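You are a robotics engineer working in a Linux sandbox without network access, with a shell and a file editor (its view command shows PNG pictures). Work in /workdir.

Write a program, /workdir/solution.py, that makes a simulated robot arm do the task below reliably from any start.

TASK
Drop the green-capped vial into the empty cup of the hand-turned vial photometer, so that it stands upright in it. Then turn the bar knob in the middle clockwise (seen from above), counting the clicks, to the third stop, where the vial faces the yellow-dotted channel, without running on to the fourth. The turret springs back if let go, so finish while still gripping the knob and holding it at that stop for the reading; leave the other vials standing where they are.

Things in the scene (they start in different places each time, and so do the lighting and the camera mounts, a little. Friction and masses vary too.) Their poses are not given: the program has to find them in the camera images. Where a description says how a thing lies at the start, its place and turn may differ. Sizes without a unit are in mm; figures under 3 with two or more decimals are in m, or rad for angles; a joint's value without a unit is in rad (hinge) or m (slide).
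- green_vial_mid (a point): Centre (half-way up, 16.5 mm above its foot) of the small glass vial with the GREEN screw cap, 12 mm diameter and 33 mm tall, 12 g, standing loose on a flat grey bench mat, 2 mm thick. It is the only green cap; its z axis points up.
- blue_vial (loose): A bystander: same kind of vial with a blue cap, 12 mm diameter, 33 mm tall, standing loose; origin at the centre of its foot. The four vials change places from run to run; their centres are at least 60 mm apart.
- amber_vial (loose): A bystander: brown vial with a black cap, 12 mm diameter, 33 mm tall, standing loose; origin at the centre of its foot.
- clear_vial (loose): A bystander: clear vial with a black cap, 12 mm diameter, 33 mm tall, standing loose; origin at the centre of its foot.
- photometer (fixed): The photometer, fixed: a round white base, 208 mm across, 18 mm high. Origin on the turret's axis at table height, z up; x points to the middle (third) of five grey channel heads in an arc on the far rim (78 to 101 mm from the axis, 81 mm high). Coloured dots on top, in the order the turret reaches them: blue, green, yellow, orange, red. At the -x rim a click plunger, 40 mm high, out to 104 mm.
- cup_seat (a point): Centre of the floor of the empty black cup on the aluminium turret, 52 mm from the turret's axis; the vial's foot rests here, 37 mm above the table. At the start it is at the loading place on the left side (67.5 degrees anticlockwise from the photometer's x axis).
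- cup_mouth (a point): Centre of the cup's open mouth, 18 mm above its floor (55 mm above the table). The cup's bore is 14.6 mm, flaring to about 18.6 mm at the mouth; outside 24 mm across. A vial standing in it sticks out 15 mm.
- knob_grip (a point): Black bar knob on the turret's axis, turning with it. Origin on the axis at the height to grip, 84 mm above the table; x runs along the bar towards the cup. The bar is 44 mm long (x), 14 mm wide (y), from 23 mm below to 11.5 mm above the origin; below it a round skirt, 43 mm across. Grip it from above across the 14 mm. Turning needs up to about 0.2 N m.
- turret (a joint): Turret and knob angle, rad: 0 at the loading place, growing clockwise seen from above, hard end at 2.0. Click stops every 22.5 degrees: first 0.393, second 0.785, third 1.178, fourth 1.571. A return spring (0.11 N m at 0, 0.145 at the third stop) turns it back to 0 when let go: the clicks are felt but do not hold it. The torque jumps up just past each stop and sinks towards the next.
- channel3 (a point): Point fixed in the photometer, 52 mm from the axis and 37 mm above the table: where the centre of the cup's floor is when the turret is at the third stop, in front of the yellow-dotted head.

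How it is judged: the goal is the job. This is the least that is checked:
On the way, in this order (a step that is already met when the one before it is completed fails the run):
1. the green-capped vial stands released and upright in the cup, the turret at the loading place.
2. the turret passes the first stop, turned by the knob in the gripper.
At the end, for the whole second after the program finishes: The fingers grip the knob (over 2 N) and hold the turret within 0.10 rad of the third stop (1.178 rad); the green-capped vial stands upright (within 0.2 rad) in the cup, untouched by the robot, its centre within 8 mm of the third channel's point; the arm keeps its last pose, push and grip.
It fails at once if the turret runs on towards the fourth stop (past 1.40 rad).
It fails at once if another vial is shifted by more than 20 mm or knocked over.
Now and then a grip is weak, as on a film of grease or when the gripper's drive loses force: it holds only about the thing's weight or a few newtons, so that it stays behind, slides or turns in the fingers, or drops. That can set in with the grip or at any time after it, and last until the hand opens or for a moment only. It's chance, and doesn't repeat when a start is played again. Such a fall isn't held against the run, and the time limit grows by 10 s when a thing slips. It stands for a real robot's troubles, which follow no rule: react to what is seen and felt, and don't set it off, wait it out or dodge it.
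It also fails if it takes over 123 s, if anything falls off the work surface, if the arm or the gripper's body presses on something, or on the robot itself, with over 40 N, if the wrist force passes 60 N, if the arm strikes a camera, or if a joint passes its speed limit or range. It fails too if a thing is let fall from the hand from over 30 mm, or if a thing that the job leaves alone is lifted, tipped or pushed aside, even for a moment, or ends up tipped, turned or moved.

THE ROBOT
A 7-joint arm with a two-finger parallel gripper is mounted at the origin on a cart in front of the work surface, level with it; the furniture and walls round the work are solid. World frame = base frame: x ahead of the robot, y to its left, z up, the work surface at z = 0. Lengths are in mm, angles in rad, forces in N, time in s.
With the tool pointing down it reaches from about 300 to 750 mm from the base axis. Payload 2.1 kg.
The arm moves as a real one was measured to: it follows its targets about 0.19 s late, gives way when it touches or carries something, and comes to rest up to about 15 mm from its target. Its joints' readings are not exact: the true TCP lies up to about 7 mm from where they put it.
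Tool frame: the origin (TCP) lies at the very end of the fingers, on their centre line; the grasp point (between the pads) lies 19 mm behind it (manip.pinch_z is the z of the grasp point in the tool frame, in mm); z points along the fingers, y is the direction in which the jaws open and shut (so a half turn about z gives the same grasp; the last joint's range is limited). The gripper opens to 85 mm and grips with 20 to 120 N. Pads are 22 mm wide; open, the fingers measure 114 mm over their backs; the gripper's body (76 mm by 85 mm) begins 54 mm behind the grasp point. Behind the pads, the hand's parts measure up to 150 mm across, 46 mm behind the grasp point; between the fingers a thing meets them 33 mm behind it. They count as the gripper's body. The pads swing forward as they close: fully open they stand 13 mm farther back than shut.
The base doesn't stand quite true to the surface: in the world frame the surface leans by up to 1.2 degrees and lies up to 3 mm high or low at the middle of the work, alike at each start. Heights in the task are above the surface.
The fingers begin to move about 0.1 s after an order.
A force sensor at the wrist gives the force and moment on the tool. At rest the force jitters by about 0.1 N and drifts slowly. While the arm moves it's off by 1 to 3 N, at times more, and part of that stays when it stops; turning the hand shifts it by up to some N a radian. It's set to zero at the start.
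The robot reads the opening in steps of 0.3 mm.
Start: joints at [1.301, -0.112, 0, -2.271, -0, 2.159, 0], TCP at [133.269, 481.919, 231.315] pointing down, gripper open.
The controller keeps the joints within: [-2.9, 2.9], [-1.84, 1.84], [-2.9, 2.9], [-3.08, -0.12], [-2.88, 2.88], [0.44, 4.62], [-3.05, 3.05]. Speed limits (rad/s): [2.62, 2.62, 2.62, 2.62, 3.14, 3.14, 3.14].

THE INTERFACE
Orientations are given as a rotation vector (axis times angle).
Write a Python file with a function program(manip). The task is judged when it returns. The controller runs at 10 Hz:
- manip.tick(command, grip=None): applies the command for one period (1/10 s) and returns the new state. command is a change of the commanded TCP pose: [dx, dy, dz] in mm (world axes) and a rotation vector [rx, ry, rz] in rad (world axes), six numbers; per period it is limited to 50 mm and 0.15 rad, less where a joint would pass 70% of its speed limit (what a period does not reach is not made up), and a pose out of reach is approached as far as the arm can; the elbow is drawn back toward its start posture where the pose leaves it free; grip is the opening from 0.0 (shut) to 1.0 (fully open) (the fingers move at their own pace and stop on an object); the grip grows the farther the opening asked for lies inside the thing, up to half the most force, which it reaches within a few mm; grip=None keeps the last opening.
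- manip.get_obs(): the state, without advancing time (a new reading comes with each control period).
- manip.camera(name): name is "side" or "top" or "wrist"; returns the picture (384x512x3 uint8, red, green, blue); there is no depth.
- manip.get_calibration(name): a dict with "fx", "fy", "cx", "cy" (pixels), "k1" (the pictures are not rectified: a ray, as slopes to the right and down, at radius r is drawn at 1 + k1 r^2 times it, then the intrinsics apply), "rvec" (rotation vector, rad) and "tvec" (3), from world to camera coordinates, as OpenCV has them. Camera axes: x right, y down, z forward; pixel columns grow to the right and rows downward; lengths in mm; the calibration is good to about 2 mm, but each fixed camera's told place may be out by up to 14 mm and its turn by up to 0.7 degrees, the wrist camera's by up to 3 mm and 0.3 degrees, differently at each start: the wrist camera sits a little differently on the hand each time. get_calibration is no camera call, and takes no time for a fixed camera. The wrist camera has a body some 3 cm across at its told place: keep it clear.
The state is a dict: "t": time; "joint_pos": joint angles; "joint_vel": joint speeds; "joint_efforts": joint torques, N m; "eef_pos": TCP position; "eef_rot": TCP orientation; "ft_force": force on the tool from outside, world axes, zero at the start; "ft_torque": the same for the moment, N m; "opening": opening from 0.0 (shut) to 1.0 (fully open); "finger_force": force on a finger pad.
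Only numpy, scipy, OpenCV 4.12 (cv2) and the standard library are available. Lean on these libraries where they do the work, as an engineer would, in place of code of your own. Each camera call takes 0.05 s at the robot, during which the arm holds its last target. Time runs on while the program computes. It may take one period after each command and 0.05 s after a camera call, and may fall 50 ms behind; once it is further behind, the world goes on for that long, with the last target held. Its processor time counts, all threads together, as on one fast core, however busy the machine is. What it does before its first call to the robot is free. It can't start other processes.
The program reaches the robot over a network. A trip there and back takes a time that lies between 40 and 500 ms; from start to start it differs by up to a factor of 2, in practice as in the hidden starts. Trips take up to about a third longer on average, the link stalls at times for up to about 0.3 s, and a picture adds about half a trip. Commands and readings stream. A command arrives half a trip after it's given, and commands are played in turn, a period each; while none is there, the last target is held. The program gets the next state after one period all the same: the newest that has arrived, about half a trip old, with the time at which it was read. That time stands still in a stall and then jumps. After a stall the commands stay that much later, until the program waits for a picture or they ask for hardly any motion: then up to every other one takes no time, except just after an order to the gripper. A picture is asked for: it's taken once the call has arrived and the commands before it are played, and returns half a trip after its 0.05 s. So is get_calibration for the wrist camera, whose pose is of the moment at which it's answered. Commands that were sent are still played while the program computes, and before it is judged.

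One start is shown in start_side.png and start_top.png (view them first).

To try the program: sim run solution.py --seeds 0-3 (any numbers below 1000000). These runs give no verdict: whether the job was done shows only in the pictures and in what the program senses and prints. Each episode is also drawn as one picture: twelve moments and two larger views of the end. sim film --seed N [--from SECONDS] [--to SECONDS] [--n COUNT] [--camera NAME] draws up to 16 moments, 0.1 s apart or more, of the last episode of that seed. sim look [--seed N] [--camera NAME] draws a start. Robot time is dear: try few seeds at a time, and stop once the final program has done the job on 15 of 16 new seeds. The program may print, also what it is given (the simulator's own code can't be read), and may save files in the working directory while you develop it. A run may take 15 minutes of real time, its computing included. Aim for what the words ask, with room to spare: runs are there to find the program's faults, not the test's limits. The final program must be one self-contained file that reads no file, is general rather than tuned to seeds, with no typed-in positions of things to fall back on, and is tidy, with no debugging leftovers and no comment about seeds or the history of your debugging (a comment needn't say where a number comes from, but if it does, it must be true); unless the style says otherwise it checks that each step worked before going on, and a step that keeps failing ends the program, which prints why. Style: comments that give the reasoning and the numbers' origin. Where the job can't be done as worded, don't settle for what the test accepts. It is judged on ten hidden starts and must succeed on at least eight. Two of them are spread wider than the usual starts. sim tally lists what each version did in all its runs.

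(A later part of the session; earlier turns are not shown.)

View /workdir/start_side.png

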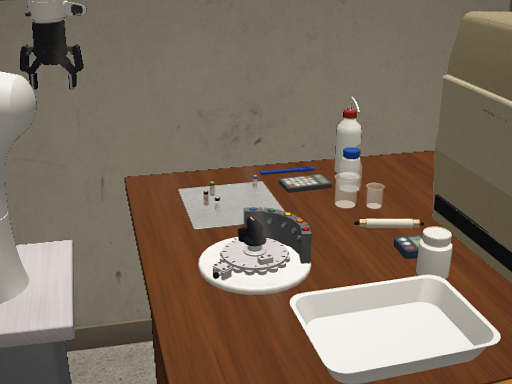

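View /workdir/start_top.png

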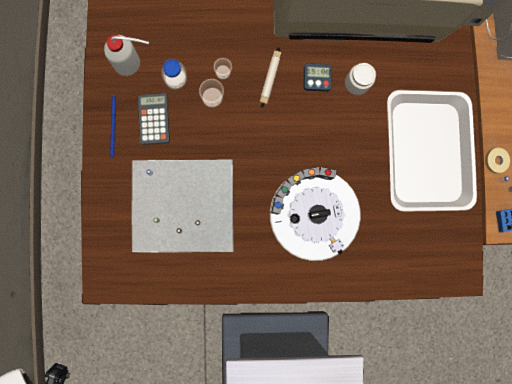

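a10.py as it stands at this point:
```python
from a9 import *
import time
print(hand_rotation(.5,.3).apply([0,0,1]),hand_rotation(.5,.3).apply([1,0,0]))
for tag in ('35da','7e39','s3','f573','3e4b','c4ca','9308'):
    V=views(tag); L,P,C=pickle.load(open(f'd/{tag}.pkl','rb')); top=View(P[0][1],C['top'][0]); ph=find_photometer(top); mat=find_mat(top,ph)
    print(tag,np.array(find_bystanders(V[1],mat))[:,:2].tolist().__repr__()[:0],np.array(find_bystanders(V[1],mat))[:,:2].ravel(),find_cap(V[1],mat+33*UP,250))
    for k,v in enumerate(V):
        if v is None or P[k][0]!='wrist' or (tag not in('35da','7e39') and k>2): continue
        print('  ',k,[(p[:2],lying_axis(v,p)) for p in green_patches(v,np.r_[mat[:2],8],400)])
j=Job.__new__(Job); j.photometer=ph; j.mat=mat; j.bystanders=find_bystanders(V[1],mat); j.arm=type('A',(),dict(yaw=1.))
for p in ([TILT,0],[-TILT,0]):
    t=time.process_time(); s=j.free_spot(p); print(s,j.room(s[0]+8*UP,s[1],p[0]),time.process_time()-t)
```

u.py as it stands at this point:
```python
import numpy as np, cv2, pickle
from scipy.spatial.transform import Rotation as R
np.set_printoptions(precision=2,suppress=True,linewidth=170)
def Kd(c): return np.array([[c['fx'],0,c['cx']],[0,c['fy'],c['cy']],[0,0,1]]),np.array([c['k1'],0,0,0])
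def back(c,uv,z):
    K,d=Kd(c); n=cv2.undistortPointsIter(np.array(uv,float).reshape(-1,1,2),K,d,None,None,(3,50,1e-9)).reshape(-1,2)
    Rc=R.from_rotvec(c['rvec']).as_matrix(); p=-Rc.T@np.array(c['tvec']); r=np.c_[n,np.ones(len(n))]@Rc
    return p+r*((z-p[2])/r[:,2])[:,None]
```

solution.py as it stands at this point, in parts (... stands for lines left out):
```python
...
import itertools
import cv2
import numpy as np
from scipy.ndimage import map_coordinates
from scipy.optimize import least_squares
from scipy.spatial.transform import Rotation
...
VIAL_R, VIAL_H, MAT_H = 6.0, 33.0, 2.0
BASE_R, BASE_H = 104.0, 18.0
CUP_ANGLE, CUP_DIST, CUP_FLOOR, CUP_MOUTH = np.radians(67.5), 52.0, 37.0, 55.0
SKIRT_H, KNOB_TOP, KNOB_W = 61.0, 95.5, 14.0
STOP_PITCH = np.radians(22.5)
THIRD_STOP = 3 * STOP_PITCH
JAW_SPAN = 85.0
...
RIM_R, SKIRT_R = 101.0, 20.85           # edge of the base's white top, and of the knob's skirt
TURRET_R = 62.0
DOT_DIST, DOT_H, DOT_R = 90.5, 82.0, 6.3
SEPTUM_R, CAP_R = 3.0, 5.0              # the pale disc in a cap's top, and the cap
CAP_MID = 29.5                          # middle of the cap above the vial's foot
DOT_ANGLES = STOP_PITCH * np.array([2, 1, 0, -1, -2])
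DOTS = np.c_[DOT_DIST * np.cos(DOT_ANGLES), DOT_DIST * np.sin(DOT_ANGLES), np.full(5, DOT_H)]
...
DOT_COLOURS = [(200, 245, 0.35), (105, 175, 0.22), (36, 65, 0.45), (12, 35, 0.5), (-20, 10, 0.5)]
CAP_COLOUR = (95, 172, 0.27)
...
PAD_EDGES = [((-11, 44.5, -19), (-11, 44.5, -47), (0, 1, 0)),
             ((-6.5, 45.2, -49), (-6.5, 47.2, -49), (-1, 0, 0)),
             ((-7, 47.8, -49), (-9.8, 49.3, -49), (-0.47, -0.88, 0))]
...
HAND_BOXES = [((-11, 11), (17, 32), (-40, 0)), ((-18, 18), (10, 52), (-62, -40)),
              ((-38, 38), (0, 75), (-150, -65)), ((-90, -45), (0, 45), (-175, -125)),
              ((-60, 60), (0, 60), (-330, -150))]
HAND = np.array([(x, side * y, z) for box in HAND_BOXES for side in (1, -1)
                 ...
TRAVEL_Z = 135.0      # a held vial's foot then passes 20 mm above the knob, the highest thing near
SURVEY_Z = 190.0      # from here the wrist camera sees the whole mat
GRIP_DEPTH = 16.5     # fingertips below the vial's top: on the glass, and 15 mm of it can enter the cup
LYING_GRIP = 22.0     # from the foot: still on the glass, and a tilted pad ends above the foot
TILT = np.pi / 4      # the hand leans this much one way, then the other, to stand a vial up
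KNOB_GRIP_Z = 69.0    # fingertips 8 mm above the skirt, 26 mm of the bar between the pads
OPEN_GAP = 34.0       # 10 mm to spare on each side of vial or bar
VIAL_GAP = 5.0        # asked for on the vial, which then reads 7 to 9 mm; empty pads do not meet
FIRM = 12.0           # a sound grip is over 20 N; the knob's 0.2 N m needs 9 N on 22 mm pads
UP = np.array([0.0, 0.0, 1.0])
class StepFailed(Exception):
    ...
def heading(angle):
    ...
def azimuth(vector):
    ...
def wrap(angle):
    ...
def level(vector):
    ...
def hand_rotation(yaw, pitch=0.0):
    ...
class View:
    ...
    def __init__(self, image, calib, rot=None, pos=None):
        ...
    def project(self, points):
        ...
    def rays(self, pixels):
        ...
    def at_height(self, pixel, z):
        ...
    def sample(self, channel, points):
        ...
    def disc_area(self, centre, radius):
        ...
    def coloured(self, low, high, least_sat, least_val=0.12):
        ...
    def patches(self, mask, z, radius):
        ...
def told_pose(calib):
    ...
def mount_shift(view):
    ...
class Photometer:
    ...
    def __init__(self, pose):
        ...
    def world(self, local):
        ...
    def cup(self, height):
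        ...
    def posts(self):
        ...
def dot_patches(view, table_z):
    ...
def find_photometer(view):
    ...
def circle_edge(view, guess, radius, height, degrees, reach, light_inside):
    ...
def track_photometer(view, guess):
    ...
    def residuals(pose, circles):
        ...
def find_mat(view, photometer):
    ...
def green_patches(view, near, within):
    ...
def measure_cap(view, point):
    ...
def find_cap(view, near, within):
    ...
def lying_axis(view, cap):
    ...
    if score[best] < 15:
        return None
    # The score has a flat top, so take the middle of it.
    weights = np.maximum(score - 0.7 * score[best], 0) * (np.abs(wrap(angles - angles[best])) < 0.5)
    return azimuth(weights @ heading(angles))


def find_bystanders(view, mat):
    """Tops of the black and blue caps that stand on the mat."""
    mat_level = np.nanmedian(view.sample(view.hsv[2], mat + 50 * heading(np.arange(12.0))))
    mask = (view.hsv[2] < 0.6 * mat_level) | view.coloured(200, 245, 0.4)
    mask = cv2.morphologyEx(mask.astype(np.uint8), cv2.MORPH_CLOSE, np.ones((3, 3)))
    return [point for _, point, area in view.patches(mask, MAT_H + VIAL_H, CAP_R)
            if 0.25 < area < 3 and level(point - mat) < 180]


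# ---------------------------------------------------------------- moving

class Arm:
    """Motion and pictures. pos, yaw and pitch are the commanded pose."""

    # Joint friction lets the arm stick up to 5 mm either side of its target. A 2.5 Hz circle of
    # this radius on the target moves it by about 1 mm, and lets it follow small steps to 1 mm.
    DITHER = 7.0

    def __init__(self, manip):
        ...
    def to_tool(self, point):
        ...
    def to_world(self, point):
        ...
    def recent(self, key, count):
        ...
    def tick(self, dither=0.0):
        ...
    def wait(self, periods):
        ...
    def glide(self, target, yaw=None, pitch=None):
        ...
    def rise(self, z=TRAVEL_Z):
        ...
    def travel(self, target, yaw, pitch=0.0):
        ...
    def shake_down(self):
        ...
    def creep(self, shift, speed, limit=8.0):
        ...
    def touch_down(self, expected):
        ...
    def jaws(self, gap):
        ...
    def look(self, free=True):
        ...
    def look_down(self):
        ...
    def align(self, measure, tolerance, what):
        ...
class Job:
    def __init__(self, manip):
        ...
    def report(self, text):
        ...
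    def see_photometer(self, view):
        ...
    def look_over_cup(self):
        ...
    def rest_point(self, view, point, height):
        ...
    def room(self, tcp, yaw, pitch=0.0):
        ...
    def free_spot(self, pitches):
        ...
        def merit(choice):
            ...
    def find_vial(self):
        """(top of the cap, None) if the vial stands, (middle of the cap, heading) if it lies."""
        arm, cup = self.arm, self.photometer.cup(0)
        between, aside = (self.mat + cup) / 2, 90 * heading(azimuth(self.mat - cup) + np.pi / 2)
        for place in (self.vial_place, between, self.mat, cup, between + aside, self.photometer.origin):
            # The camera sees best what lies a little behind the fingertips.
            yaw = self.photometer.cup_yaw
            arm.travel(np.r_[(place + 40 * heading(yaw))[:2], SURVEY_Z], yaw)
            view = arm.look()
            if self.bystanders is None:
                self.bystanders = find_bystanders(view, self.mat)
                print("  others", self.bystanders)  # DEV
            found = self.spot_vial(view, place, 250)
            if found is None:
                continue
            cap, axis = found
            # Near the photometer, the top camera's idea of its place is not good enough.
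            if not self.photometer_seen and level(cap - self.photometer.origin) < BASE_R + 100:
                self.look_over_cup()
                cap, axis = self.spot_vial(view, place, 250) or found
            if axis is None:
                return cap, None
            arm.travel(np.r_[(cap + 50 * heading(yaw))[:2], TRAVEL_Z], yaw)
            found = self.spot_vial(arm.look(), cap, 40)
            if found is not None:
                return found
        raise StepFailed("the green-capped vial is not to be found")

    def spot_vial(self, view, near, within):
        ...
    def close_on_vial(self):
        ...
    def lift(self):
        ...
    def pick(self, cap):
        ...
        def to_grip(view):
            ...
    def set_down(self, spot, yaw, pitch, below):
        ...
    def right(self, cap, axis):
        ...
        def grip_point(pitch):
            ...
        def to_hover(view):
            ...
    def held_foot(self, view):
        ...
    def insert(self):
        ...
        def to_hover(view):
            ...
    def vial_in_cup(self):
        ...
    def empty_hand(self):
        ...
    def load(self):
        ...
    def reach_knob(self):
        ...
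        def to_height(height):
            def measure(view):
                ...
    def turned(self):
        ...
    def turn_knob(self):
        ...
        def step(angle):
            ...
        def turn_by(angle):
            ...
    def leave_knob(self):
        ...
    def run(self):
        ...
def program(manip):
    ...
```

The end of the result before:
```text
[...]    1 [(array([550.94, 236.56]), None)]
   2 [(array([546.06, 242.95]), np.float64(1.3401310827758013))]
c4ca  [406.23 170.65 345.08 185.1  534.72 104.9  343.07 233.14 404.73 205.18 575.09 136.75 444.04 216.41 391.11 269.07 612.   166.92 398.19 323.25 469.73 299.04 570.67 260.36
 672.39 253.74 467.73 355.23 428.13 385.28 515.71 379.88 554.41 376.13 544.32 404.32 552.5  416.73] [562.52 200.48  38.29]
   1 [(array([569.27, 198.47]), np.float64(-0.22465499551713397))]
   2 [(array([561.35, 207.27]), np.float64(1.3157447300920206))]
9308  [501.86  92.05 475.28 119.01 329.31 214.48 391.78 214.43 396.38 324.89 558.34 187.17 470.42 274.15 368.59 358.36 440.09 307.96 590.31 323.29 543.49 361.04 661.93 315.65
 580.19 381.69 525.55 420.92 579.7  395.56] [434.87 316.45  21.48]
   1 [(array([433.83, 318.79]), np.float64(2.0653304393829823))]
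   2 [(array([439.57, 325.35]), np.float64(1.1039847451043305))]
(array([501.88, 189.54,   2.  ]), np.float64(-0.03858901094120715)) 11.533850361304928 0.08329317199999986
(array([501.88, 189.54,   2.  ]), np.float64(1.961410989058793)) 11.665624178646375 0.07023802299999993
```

```bash
cd /workdir; python3 - <<'E'
s=open('solution.py').read()
a=s.index("def find_bystanders"); b=s.index("# ---------------------------------------------------------------- moving")
s=s[:a]+'''def find_bystanders(view, mat):
    """Tops of the black and blue caps that stand on the mat."""
    _, sat, val = view.hsv
    mat_level = np.nanmedian(view.sample(val, mat + 50 * heading(np.arange(12.0))))
    mask = ((val < 0.6 * mat_level) & (sat < 0.33)) | view.coloured(200, 245, 0.4)
    mask = cv2.morphologyEx(mask.astype(np.uint8), cv2.MORPH_CLOSE, np.ones((3, 3)))
    # The pale septum tells a cap from a dark speck.
    return [point for _, point, area in view.patches(mask, MAT_H + VIAL_H, CAP_R)
            if 0.25 < area < 3 and level(point - mat) < 180
            and view.sample(val, point + 2 * heading(np.arange(6.0))).max() > 0.8 * mat_level]


'''+s[b:]
open('solution.py','w').write(s)
E
python3 a10.py | grep -v '^ '
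```

```text
[ 0.26  0.14 -0.96] [0.84 0.46 0.3 ]
35da  [576.76 162.31 492.94 229.81 540.71 306.87] [425.95 317.56  23.87]
7e39  [519.18 200.9  502.75 237.12 441.36 339.48] [456.79 284.72  24.27]
s3  [454.42 176.38 570.46 178.36 561.53 290.14] [530.61 351.17  29.07]
f573  [499.11 188.94 487.17 323.07 537.68 342.72] [585.55 310.86  32.68]
3e4b  [439.93 190.38 505.31 255.43 479.88 316.39] [546.46 235.7   37.54]
c4ca  [534.72 104.9  444.04 216.41 469.73 299.04 570.67 260.36] [562.52 200.48  38.29]
9308  [558.34 187.17 470.42 274.15 590.31 323.29 661.93 315.65] [434.87 316.45  21.48]
(array([446.88, 189.54,   2.  ]), np.float64(0.9614109890587929)) 15 0.032797878000000225
(array([446.88, 189.54,   2.  ]), np.float64(2.461410989058793)) 14.762324022431862 0.02723092699999974
```

```bash
cd /workdir; python3 - <<'E'
s=open('solution.py').read()
s=s.replace('''            if self.bystanders is None:
                self.bystanders = find_bystanders(view, self.mat)
                print("  others", self.bystanders)  # DEV
            found = self.spot_vial(view, place, 250)
''','''            found = self.spot_vial(view, place, 250)
            if self.bystanders is None:
                self.bystanders = [cap for cap in find_bystanders(view, self.mat)
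                                   if found is None or level(cap - found[0]) > 20]
                print("  others", self.bystanders)  # DEV
''')
open('solution.py','w').write(s)
E
(cat solution.py log.py drop.py; echo DROP_AT=12) > dev.py; sim run dev.py --seeds 8-9 | grep -v '  phot\|  held'
```

```text
seed 8: ran (122.45 s, 0.05 s of it while the program computed)
  peaks (forces smoothed over 0.04 s; joint_speed as a share of its limit): {'wrist_N': 9.28, 'joint_speed': 0.7}
  printed:
    TAG 35da
      others [array([576.75, 162.41,  35.  ]), array([492.91, 229.8 ,  35.  ]), array([540.43, 306.69,  35.  ])]
      yaw 0.0 15
      cap [426.63 319.1   32.89]
      cap [425.58 319.05  33.92]
      align the vial 12.0 [ 0.9  -0.78  0.3 ]
      grip 11.384426229508195 0.5207179393619299
      13.4 s  weak grip on the vial (1 N), gripping again
      grip 8.207377049180328 58.5953763127327
      17.1 s  vial lifted
      20.2 s  the vial has slipped in the fingers
      25.8 s  the vial lies on its side
      right [458.07 371.67   8.  ] 1.2169869356546918 1.2169869356546918 0.0 15
      align the fallen vial 29.6 [-3.68 -5.98  0.94]
      align the fallen vial 31.8 [ 0.01 -1.9  -3.32]
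      grip 8.73688524590164 58.90281558036804
      53.2 s  the vial lies on its side
      right [444.21 318.2    8.  ] 1.9324043436483445 1.9324043436483445 -0.7853981633974483 15
      align the fallen vial 58.4 [ 2.31 -4.48  3.95]
      align the fallen vial 60.6 [ 0.64 -0.5  -0.72]
      grip 8.472131147540985 58.90739446203952
      yaw 0.0 15
      cap [447.36 188.    32.52]
      cap [446.76 188.16  33.27]
      align the vial 87.2 [ 1.25 -0.62  0.35]
      grip 8.207377049180328 58.718609511852264
      89.6 s  vial lifted
      align the cup 95.0 [2.89 4.05 6.93]
      align the cup 97.1 [0.37 0.91 1.57]
      inserted [ 0.42 -0.39  1.12] [-0.01 -0.16 -0.21]
      seated [ 0.4   0.25 -2.97] [-0.13 -0.73  0.  ]
     104.2 s  the vial stands in the cup
      align the knob 107.5 [2.24 2.41 3.74]
      align the knob 110.6 [ 2.92 -0.11  1.39]
      align the knob 112.7 [0.34 0.3  0.25]
     116.0 s  click 1 at 0.41 rad
     117.4 s  click 2 at 0.79 rad
     118.7 s  click 3 at 1.18 rad
     120.6 s  holding the turret at 1.204 rad after 3 clicks
seed 9: ran (116.47 s)
  peaks (forces smoothed over 0.04 s; joint_speed as a share of its limit): {'wrist_N': 9.34, 'joint_speed': 0.55}
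  printed:
    TAG 7e39
      others [array([519.73, 200.73,  35.  ]), array([502.77, 237.02,  35.  ]), array([441.37, 339.46,  35.  ])]
      yaw 0.0 15
      cap [456.59 287.53  31.19]
      cap [455.74 287.93  32.57]
      align the vial 10.7 [ 1.37 -0.7   0.13]
      grip 8.207377049180328 59.109030067920685
      12.9 s  vial lifted
      15.4 s  the vial has slipped in the fingers
      20.0 s  the vial lies on its side
      right [520.89 284.59   8.  ] -0.10564016416596546 -0.10564016416596533 0.0 7.000000000000007
      align the fallen vial 25.2 [-9.26 -3.27 -0.36]
      align the fallen vial 27.1 [-0.23  1.62 -3.31]
      grip 8.73688524590164 59.074073986957956
      49.9 s  the vial lies on its side
      right [562.24 282.93   8.  ] 2.4664954978354774 2.4664954978354774 -0.7853981633974483 15
      align the fallen vial 55.1 [ 6.26  2.35 -0.3 ]
      align the fallen vial 57.1 [ 0.98 -1.28 -0.1 ]
      grip 8.472131147540985 58.647868842276694
      yaw 0.0 15
      cap [570.24 324.43  34.47]
      cap [570.07 325.53  33.65]
      align the vial 83.0 [1.37 0.54 2.68]
      cap [570.   325.39  33.89]
      align the vial 84.8 [ 0.12 -0.01  0.15]
      grip 8.472131147540985 59.17005032300949
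      87.0 s  vial lifted
      align the cup 92.3 [0.29 5.85 6.32]
      align the cup 94.1 [-0.27  1.26  1.69]
      inserted [0.43 0.74 1.9 ] [-0.44 -0.02 -0.23]
      seated [ 0.78  1.05 -4.04] [ 0.54 -0.24  0.  ]
     100.6 s  the vial stands in the cup
      align the knob 103.5 [3.24 2.99 2.55]
      align the knob 106.5 [-0.37  1.17  1.66]
     109.5 s  click 1 at 0.41 rad
     110.9 s  click 2 at 0.80 rad
     112.2 s  click 3 at 1.20 rad
     114.8 s  holding the turret at 1.179 rad after 3 clicks
seed 8 drawn, picture: /workdir/pics/film_14_8.png
seed 9 drawn, picture: /workdir/pics/film_14_9.png
2 run
```

```bash
cd /workdir; sim film --seed 8 --from 50 --to 84 --n 16; python3 -c "
from u import *
L,P,C=pickle.load(open('d/35da.pkl','rb')); p=C['wrist'][1]['eef_pos']; r=R.from_rotvec(C['wrist'][1]['eef_rot'])
for i,(c,g,o) in enumerate(L):
    p=p+c[:3]; r=R.from_rotvec(c[3:])*r
    if 30<o['t']<90 and (i%8==0 or np.abs(o['joint_vel']).max()>1.3): print(round(o['t'],1),o['eef_pos'],o['eef_pos']-p,(R.from_rotvec(o['eef_rot'])*r.inv()).as_rotvec(),o['joint_pos'],np.abs(o['joint_vel']).argmax(),round(np.abs(o['joint_vel']).max(),1),round(o['ft_force'][2],1),round(o['opening']*85))
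"; ls -t pics | head -1
```

```text
picture: /workdir/pics/part_0_8.png
30.2 [456.98 361.88  24.88] [ 6.97 -6.74  3.3 ] [-0.    0.01 -0.02] [ 0.63  0.46  0.04 -2.09 -0.03  2.54 -0.52] 6 0.0 0.2 34
31.8 [451.24 360.62  20.69] [ 1.22 -8.71  1.91] [-0.01  0.01 -0.  ] [ 0.64  0.46  0.03 -2.1  -0.03  2.55 -0.52] 6 0.0 0.0 34
32.7 [448.31 362.23  19.13] [-1.71 -7.09 11.55] [-0.01  0.01  0.  ] [ 0.65  0.46  0.03 -2.11 -0.03  2.56 -0.52] 3 0.1 0.4 34
33.5 [448.48 359.48  11.02] [-1.54 -2.84  3.44] [-0.01  0.    0.  ] [ 0.66  0.48  0.02 -2.11 -0.03  2.58 -0.52] 3 0.0 -0.0 34
34.2 [450.41 357.62  11.12] [ 0.39 -4.71  5.94] [-0.02  0.   -0.  ] [ 0.66  0.48  0.01 -2.11 -0.03  2.58 -0.52] 1 0.0 -0.0 34
35.1 [450.06 357.36   9.58] [ 0.05 -4.97 14.  ] [-0.02  0.   -0.  ] [ 0.66  0.48  0.01 -2.11 -0.03  2.58 -0.52] 1 0.0 0.2 34
35.8 [449.15 356.92   0.08] [-0.87 -5.4  14.1 ] [-0.02  0.   -0.  ] [ 0.66  0.5   0.01 -2.11 -0.03  2.6  -0.52] 5 0.0 -0.1 34
36.6 [449.06 356.84  -1.55] [-0.95 -5.49 -1.  ] [-0.02  0.   -0.  ] [ 0.66  0.5   0.01 -2.11 -0.03  2.6  -0.52] 5 0.0 6.7 34
37.5 [451.31 357.54  -0.05] [ 1.29 -4.79  0.5 ] [-0.01 -0.   -0.  ] [ 0.66  0.5   0.01 -2.11 -0.03  2.6  -0.52] 5 0.0 -0.3 9
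38.3 [451.28 357.51  -0.09] [  1.26  -4.82 -88.84] [-0.01 -0.   -0.  ] [ 0.66  0.5   0.01 -2.11 -0.03  2.6  -0.52] 6 0.0 -0.3 9
39.1 [459.68 362.9   90.57] [  9.72   1.39 -45.33] [-0.   -0.02 -0.02] [ 0.66  0.33  0.01 -2.1  -0.03  2.44 -0.52] 5 0.4 1.1 9
39.8 [457.55 361.52 136.34] [10.68 43.45  0.44] [ 0.01 -0.02 -0.56] [ 0.67  0.24  0.01 -2.09 -0.03  2.35 -0.54] 6 0.2 -0.1 9
40.6 [455.44 322.95 132.56] [ 9.43 17.06 42.53] [-0.02 -0.01 -0.22] [ 0.61  0.2   0.01 -2.16 -0.03  2.35 -1.09] 6 0.8 0.2 9
41.5 [447.29 303.03 105.99] [ 1.29 -9.86 89.49] [-0.01 -0.01 -0.01] [ 0.59  0.2   0.01 -2.24 -0.03  2.44 -1.32] 5 0.4 1.2 9
42.2 [444.99 302.01  21.74] [ -1.02 -10.17  10.85] [-0.01  0.01 -0.01] [ 0.58  0.37  0.01 -2.25 -0.03  2.62 -1.33] 5 0.0 0.0 9
43.0 [446.04 302.64  14.59] [ 0.04 -3.24  3.69] [-0.01  0.   -0.01] [ 0.59  0.39  0.01 -2.25 -0.03  2.63 -1.33] 0 0.0 -0.5 9
43.8 [445.14 302.58  14.08] [-0.86 -3.3   7.98] [-0.01  0.   -0.  ] [ 0.59  0.39  0.01 -2.25 -0.03  2.63 -1.33] 5 0.0 0.0 9
44.7 [444.56 302.33   9.79] [-1.44 -3.56 13.29] [-0.01  0.   -0.  ] [ 0.59  0.4   0.01 -2.25 -0.03  2.64 -1.33] 1 0.0 0.2 9
45.4 [443.65 301.88   0.46] [-2.36 -4.01 13.56] [-0.01  0.01 -0.  ] [ 0.59  0.42  0.01 -2.25 -0.03  2.66 -1.33] 5 0.0 -0.0 9
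46.2 [445.65 303.4   -0.26] [-0.35 -2.48 -1.06] [-0.01 -0.   -0.  ] [ 0.59  0.43  0.01 -2.25 -0.03  2.67 -1.33] 5 0.0 6.3 9
47.0 [446.66 304.1    0.04] [ 0.66 -1.79 -0.76] [-0.01 -0.01 -0.  ] [ 0.59  0.43  0.01 -2.25 -0.03  2.68 -1.33] 3 0.0 -0.2 34
47.8 [446.62 304.09   0.01] [  0.62  -1.8  -68.34] [-0.01 -0.01 -0.  ] [ 0.59  0.43  0.01 -2.25 -0.03  2.68 -1.33] 3 0.0 0.2 34
48.6 [453.79 307.29  61.94] [  6.04  -1.48 -78.59] [-0.01 -0.01  0.07] [ 0.59  0.3   0.01 -2.24 -0.03  2.55 -1.33] 5 0.5 -0.5 34
49.5 [453.16 306.7  138.46] [ -8.95 -25.8  -40.21] [-0.01 -0.02  0.63] [ 0.59  0.14  0.01 -2.22 -0.02  2.38 -1.25] 6 0.6 -0.5 34
50.2 [466.25 329.63 178.73] [ -0.46 -10.48 -12.17] [-0.   -0.02  0.22] [ 0.64  0.14 -0.02 -2.1  -0.01  2.27 -0.62] 6 0.7 0.1 34
51.9 [469.99 336.   191.58] [  3.97 -27.52  57.3 ] [ 0.   -0.02  0.02] [ 0.65  0.14 -0.03 -2.07 -0.01  2.23 -0.41] 1 0.0 0.1 34
53.7 [465.97 355.6  136.  ] [ 1.51 -2.98  1.81] [ 0.05 -0.04 -0.07] [ 0.67  0.26 -0.01 -2.05 -0.01  2.31 -0.38] 3 0.0 -0.2 34
54.4 [460.87 352.47 136.73] [ 5.53 22.78  3.1 ] [ 0.42 -0.09 -0.49] [ 0.68  0.29 -0.01 -1.99 -0.05  2.21 -0.43] 5 0.4 0.6 34
55.2 [449.98 327.87 132.16] [ 0.27 16.04 -1.13] [ 0.27  0.05 -0.3 ] [ 0.81  0.43 -0.01 -1.81 -0.39  1.86 -0.64] 4 0.5 1.0 34
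56.1 [448.74 314.82 128.99] [-0.96  2.99 95.81] [ 0.02 -0.   -0.02] [ 0.96  0.46 -0.07 -1.86 -0.62  1.82 -0.7 ] 2 0.1 1.5 34
56.8 [444.24 304.37  32.67] [ -5.46 -12.71   2.6 ] [-0.01  0.02 -0.01] [ 1.    0.64 -0.13 -1.86 -0.62  1.95 -0.66] 1 0.1 -0.7 34
58.6 [451.83 307.99  36.24] [ 5.88 -8.12 10.6 ] [-0.01 -0.01  0.01] [ 1.05  0.65 -0.19 -1.85 -0.61  1.96 -0.65] 4 0.0 0.8 34
59.4 [446.53 307.03  31.18] [ 0.57 -2.08  5.53] [-0.01 -0.    0.  ] [ 1.06  0.66 -0.2  -1.85 -0.6   1.97 -0.65] 0 0.1 1.1 34
61.1 [448.05 305.39  31.75] [  2.1  -10.73  20.11] [-0.01 -0.01 -0.  ] [ 1.09  0.66 -0.22 -1.85 -0.58  1.97 -0.65] 4 0.0 0.6 34
61.9 [446.13 305.12  18.19] [ 0.18 -7.5   6.54] [-0.01 -0.    0.  ] [ 1.1   0.69 -0.24 -1.85 -0.57  2.   -0.65] 0 0.0 0.4 34
62.7 [447.81 304.72  17.41] [ 1.86 -4.4   5.76] [-0.01 -0.01 -0.  ] [ 1.11  0.69 -0.25 -1.85 -0.57  2.   -0.65] 0 0.0 0.7 34
63.5 [447.34 304.9   17.47] [ 1.39 -4.22 13.03] [-0.01 -0.01 -0.  ] [ 1.11  0.69 -0.25 -1.85 -0.56  2.   -0.65] 2 0.0 0.7 34
64.3 [446.55 304.18  10.27] [ 0.6  -4.93 15.42] [-0.01 -0.   -0.  ] [ 1.11  0.7  -0.26 -1.85 -0.56  2.02 -0.65] 1 0.0 0.8 34
65.1 [446.03 303.74   5.43] [ 0.08 -5.38  6.08] [-0.01 -0.    0.  ] [ 1.12  0.72 -0.26 -1.85 -0.55  2.02 -0.65] 0 0.0 4.5 34
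65.9 [447.17 304.38   6.5 ] [ 1.22 -4.73  7.15] [-0.01 -0.01 -0.  ] [ 1.13  0.72 -0.27 -1.85 -0.55  2.02 -0.65] 2 0.0 2.3 8
66.7 [447.14 304.38   6.48] [  1.19  -4.73 -57.65] [-0.01 -0.01 -0.  ] [ 1.13  0.72 -0.27 -1.85 -0.55  2.02 -0.65] 2 0.0 2.1 8
67.5 [455.87 312.2   65.93] [  9.92   3.08 -62.99] [ 0.   -0.02 -0.  ] [ 1.15  0.61 -0.29 -1.85 -0.55  1.95 -0.7 ] 1 0.4 0.7 8
68.3 [452.25 311.51 126.03] [ 6.43 21.24 -2.89] [-0.22 -0.08  0.14] [ 1.15  0.49 -0.3  -1.86 -0.55  1.86 -0.75] 3 0.0 0.4 8
69.0 [456.12 290.8  127.4 ] [10.6  45.37 -1.53] [-0.62 -0.02  0.33] [ 1.05  0.39 -0.3  -1.94 -0.41  1.97 -0.77] 4 0.4 -0.1 8
69.9 [459.74 242.96 124.38] [14.51 40.44 -4.55] [-0.53  0.18  0.31] [ 0.77  0.1  -0.29 -2.34  0.09  2.46 -0.98] 4 1.0 -0.9 8
70.1 [457.5  231.48 124.34] [12.32 35.98 -4.58] [-0.44  0.2   0.27] [ 0.72  0.03 -0.29 -2.46  0.33  2.6  -1.14] 4 1.4 -0.1 8
70.2 [456.11 226.39 124.51] [10.95 33.59 -4.41] [-0.39  0.2   0.25] [ 0.7   0.01 -0.29 -2.51  0.48  2.66 -1.24] 4 1.6 -0.7 8
70.3 [454.39 221.37 124.72] [ 9.25 30.7  -4.2 ] [-0.33  0.19  0.22] [ 0.7  -0.02 -0.29 -2.55  0.66  2.71 -1.38] 4 1.8 -1.8 8
70.4 [452.6  216.99 124.71] [ 7.46 27.86 -4.21] [-0.29  0.17  0.2 ] [ 0.69 -0.03 -0.29 -2.59  0.85  2.74 -1.51] 4 1.8 -0.7 8
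70.5 [450.95 212.29 124.48] [ 5.82 24.09 -4.45] [-0.24  0.16  0.17] [ 0.69 -0.05 -0.3  -2.61  1.03  2.77 -1.66] 4 1.8 -1.5 8
70.6 [449.77 207.92 124.13] [ 4.64 20.03 -4.8 ] [-0.19  0.14  0.14] [ 0.69 -0.06 -0.3  -2.62  1.19  2.77 -1.79] 4 1.7 -0.8 8
70.7 [449.05 203.02 123.77] [ 3.92 15.13 -1.47] [-0.14  0.11  0.11] [ 0.69 -0.06 -0.31 -2.64  1.36  2.77 -1.93] 4 1.4 -1.3 8
71.5 [448.34 186.67 121.68] [ 3.21 -8.22 92.33] [-0.01  0.01 -0.  ] [ 0.6  -0.08 -0.29 -2.68  1.85  2.72 -2.38] 6 0.4 -0.4 8
72.3 [437.6  188.8   29.55] [-7.53 -6.09 11.4 ] [-0.01  0.02  0.01] [ 0.52  0.21 -0.24 -2.62  2.14  2.55 -2.7 ] 1 0.1 -1.7 8
73.1 [443.38 189.18  20.5 ] [-1.75  1.29  2.35] [-0.01  0.01  0.  ] [ 0.48  0.25 -0.2  -2.6   2.16  2.54 -2.74] 3 0.0 -1.4 8
73.9 [445.3  187.26  20.82] [ 0.17 -0.63  5.08] [-0.    0.01 -0.  ] [ 0.45  0.25 -0.17 -2.59  2.16  2.54 -2.74] 0 0.0 -1.0 8
74.7 [444.02 187.02  18.92] [-1.11 -0.87 12.77] [-0.    0.01  0.  ] [ 0.42  0.25 -0.16 -2.59  2.16  2.54 -2.75] 1 0.0 -0.9 8
75.5 [442.57 186.32  10.65] [-2.56 -1.57 11.21] [-0.01  0.01  0.  ] [ 0.41  0.28 -0.14 -2.59  2.18  2.53 -2.77] 6 0.0 0.4 8
76.3 [446.04 188.14  10.52] [0.91 0.25 5.99] [ 0. -0.  0.] [ 0.4   0.29 -0.14 -2.58  2.19  2.52 -2.79] 0 0.0 2.4 8
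77.1 [444.54 187.93   8.28] [ -0.59   0.04 -10.8 ] [0. 0. 0.] [ 0.4   0.29 -0.13 -2.58  2.19  2.52 -2.79] 0 0.0 -1.1 34
77.9 [447.69 188.98  16.51] [   2.31    0.66 -113.11] [ 0.01 -0.01  0.  ] [ 0.39  0.27 -0.12 -2.58  2.17  2.53 -2.77] 6 0.3 -3.1 34
78.7 [452.78 191.12 130.34] [ -7.2  -21.3  -38.02] [ 0.47 -0.31 -0.04] [ 0.39 -0.09 -0.07 -2.67  1.82  2.7  -2.34] 6 0.5 -0.8 34
78.9 [448.22 189.45 129.97] [-15.35 -28.93 -47.96] [ 0.5  -0.31 -0.04] [ 0.39 -0.1  -0.03 -2.67  1.58  2.76 -2.09] 6 1.7 -1.0 34
79.0 [449.57 192.33 134.42] [-15.24 -28.09 -46.78] [ 0.49 -0.29 -0.04] [ 0.39 -0.11 -0.01 -2.66  1.38  2.79 -1.88] 4 2.0 -0.9 34
79.1 [451.73 199.08 141.35] [-13.85 -22.6  -41.88] [ 0.46 -0.27 -0.03] [ 0.39 -0.11  0.01 -2.65  1.15  2.8  -1.66] 4 2.1 0.1 34
79.2 [454.51 203.55 147.11] [-11.32 -18.57 -36.82] [ 0.43 -0.25 -0.02] [ 0.37 -0.12  0.03 -2.64  0.97  2.8  -1.48] 4 2.2 0.1 34
79.3 [456.54 207.94 152.05] [ -9.3  -14.18 -31.88] [ 0.38 -0.23 -0.02] [ 0.36 -0.12  0.05 -2.63  0.8   2.78 -1.32] 4 2.2 1.1 34
79.4 [455.92 215.77 160.14] [ -9.91  -6.35 -23.79] [ 0.31 -0.18 -0.01] [ 0.31 -0.12  0.09 -2.59  0.53  2.7  -1.07] 4 1.8 -0.8 34
79.5 [454.92 218.68 167.77] [-10.92  -3.43 -16.16] [ 0.25 -0.14 -0.  ] [ 0.29 -0.12  0.11 -2.54  0.37  2.62 -0.92] 4 1.4 -1.2 34
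81.2 [465.28 220.71 179.55] [14.39 34.53 40.13] [ 0.08 -0.05  0.  ] [ 0.28 -0.05  0.14 -2.36  0.09  2.39 -0.67] 2 0.0 -0.2 34
82.0 [449.25 184.02 135.95] [-1.64 -2.16 76.54] [ 0.06 -0.02 -0.02] [ 0.28 -0.03  0.09 -2.46  0.09  2.47 -0.7 ] 5 0.1 0.2 34
82.8 [445.3  183.22  55.43] [-5.59 -6.45 -3.98] [ 0.06 -0.02 -0.02] [ 0.3   0.15  0.07 -2.5   0.09  2.69 -0.71] 1 0.0 -0.2 34
84.5 [448.61 183.51  56.99] [ -1.04 -14.17  12.47] [ 0.06 -0.02 -0.01] [ 0.32  0.16  0.06 -2.49  0.09  2.69 -0.72] 4 0.0 -0.1 34
85.2 [444.77 188.17  41.8 ] [-4.88 -9.51 23.34] [ 0.06 -0.02 -0.  ] [ 0.33  0.19  0.06 -2.5   0.09  2.73 -0.72] 5 0.1 -0.5 34
86.0 [445.12 187.07  16.98] [-4.54 -3.61 -1.48] [ 0.06 -0.02 -0.  ] [ 0.34  0.26  0.05 -2.49  0.09  2.79 -0.72] 0 0.0 -0.5 34
87.7 [446.62 186.75  17.07] [-3.03 -3.93 -1.4 ] [ 0.06 -0.02 -0.01] [ 0.34  0.26  0.05 -2.49  0.09  2.79 -0.72] 5 0.0 -0.1 34
88.5 [447.08 186.89  17.27] [-2.57 -3.79 -4.75] [ 0.06 -0.02 -0.01] [ 0.34  0.26  0.05 -2.49  0.09  2.79 -0.72] 3 0.0 0.1 8
89.3 [448.95 187.57  19.97] [  -0.71   -3.1  -116.45] [ 0.06 -0.03 -0.01] [ 0.34  0.26  0.05 -2.49  0.09  2.79 -0.72] 1 0.1 -0.6 8
part_0_8.png
```

View /workdir/pics/part_0_8.png

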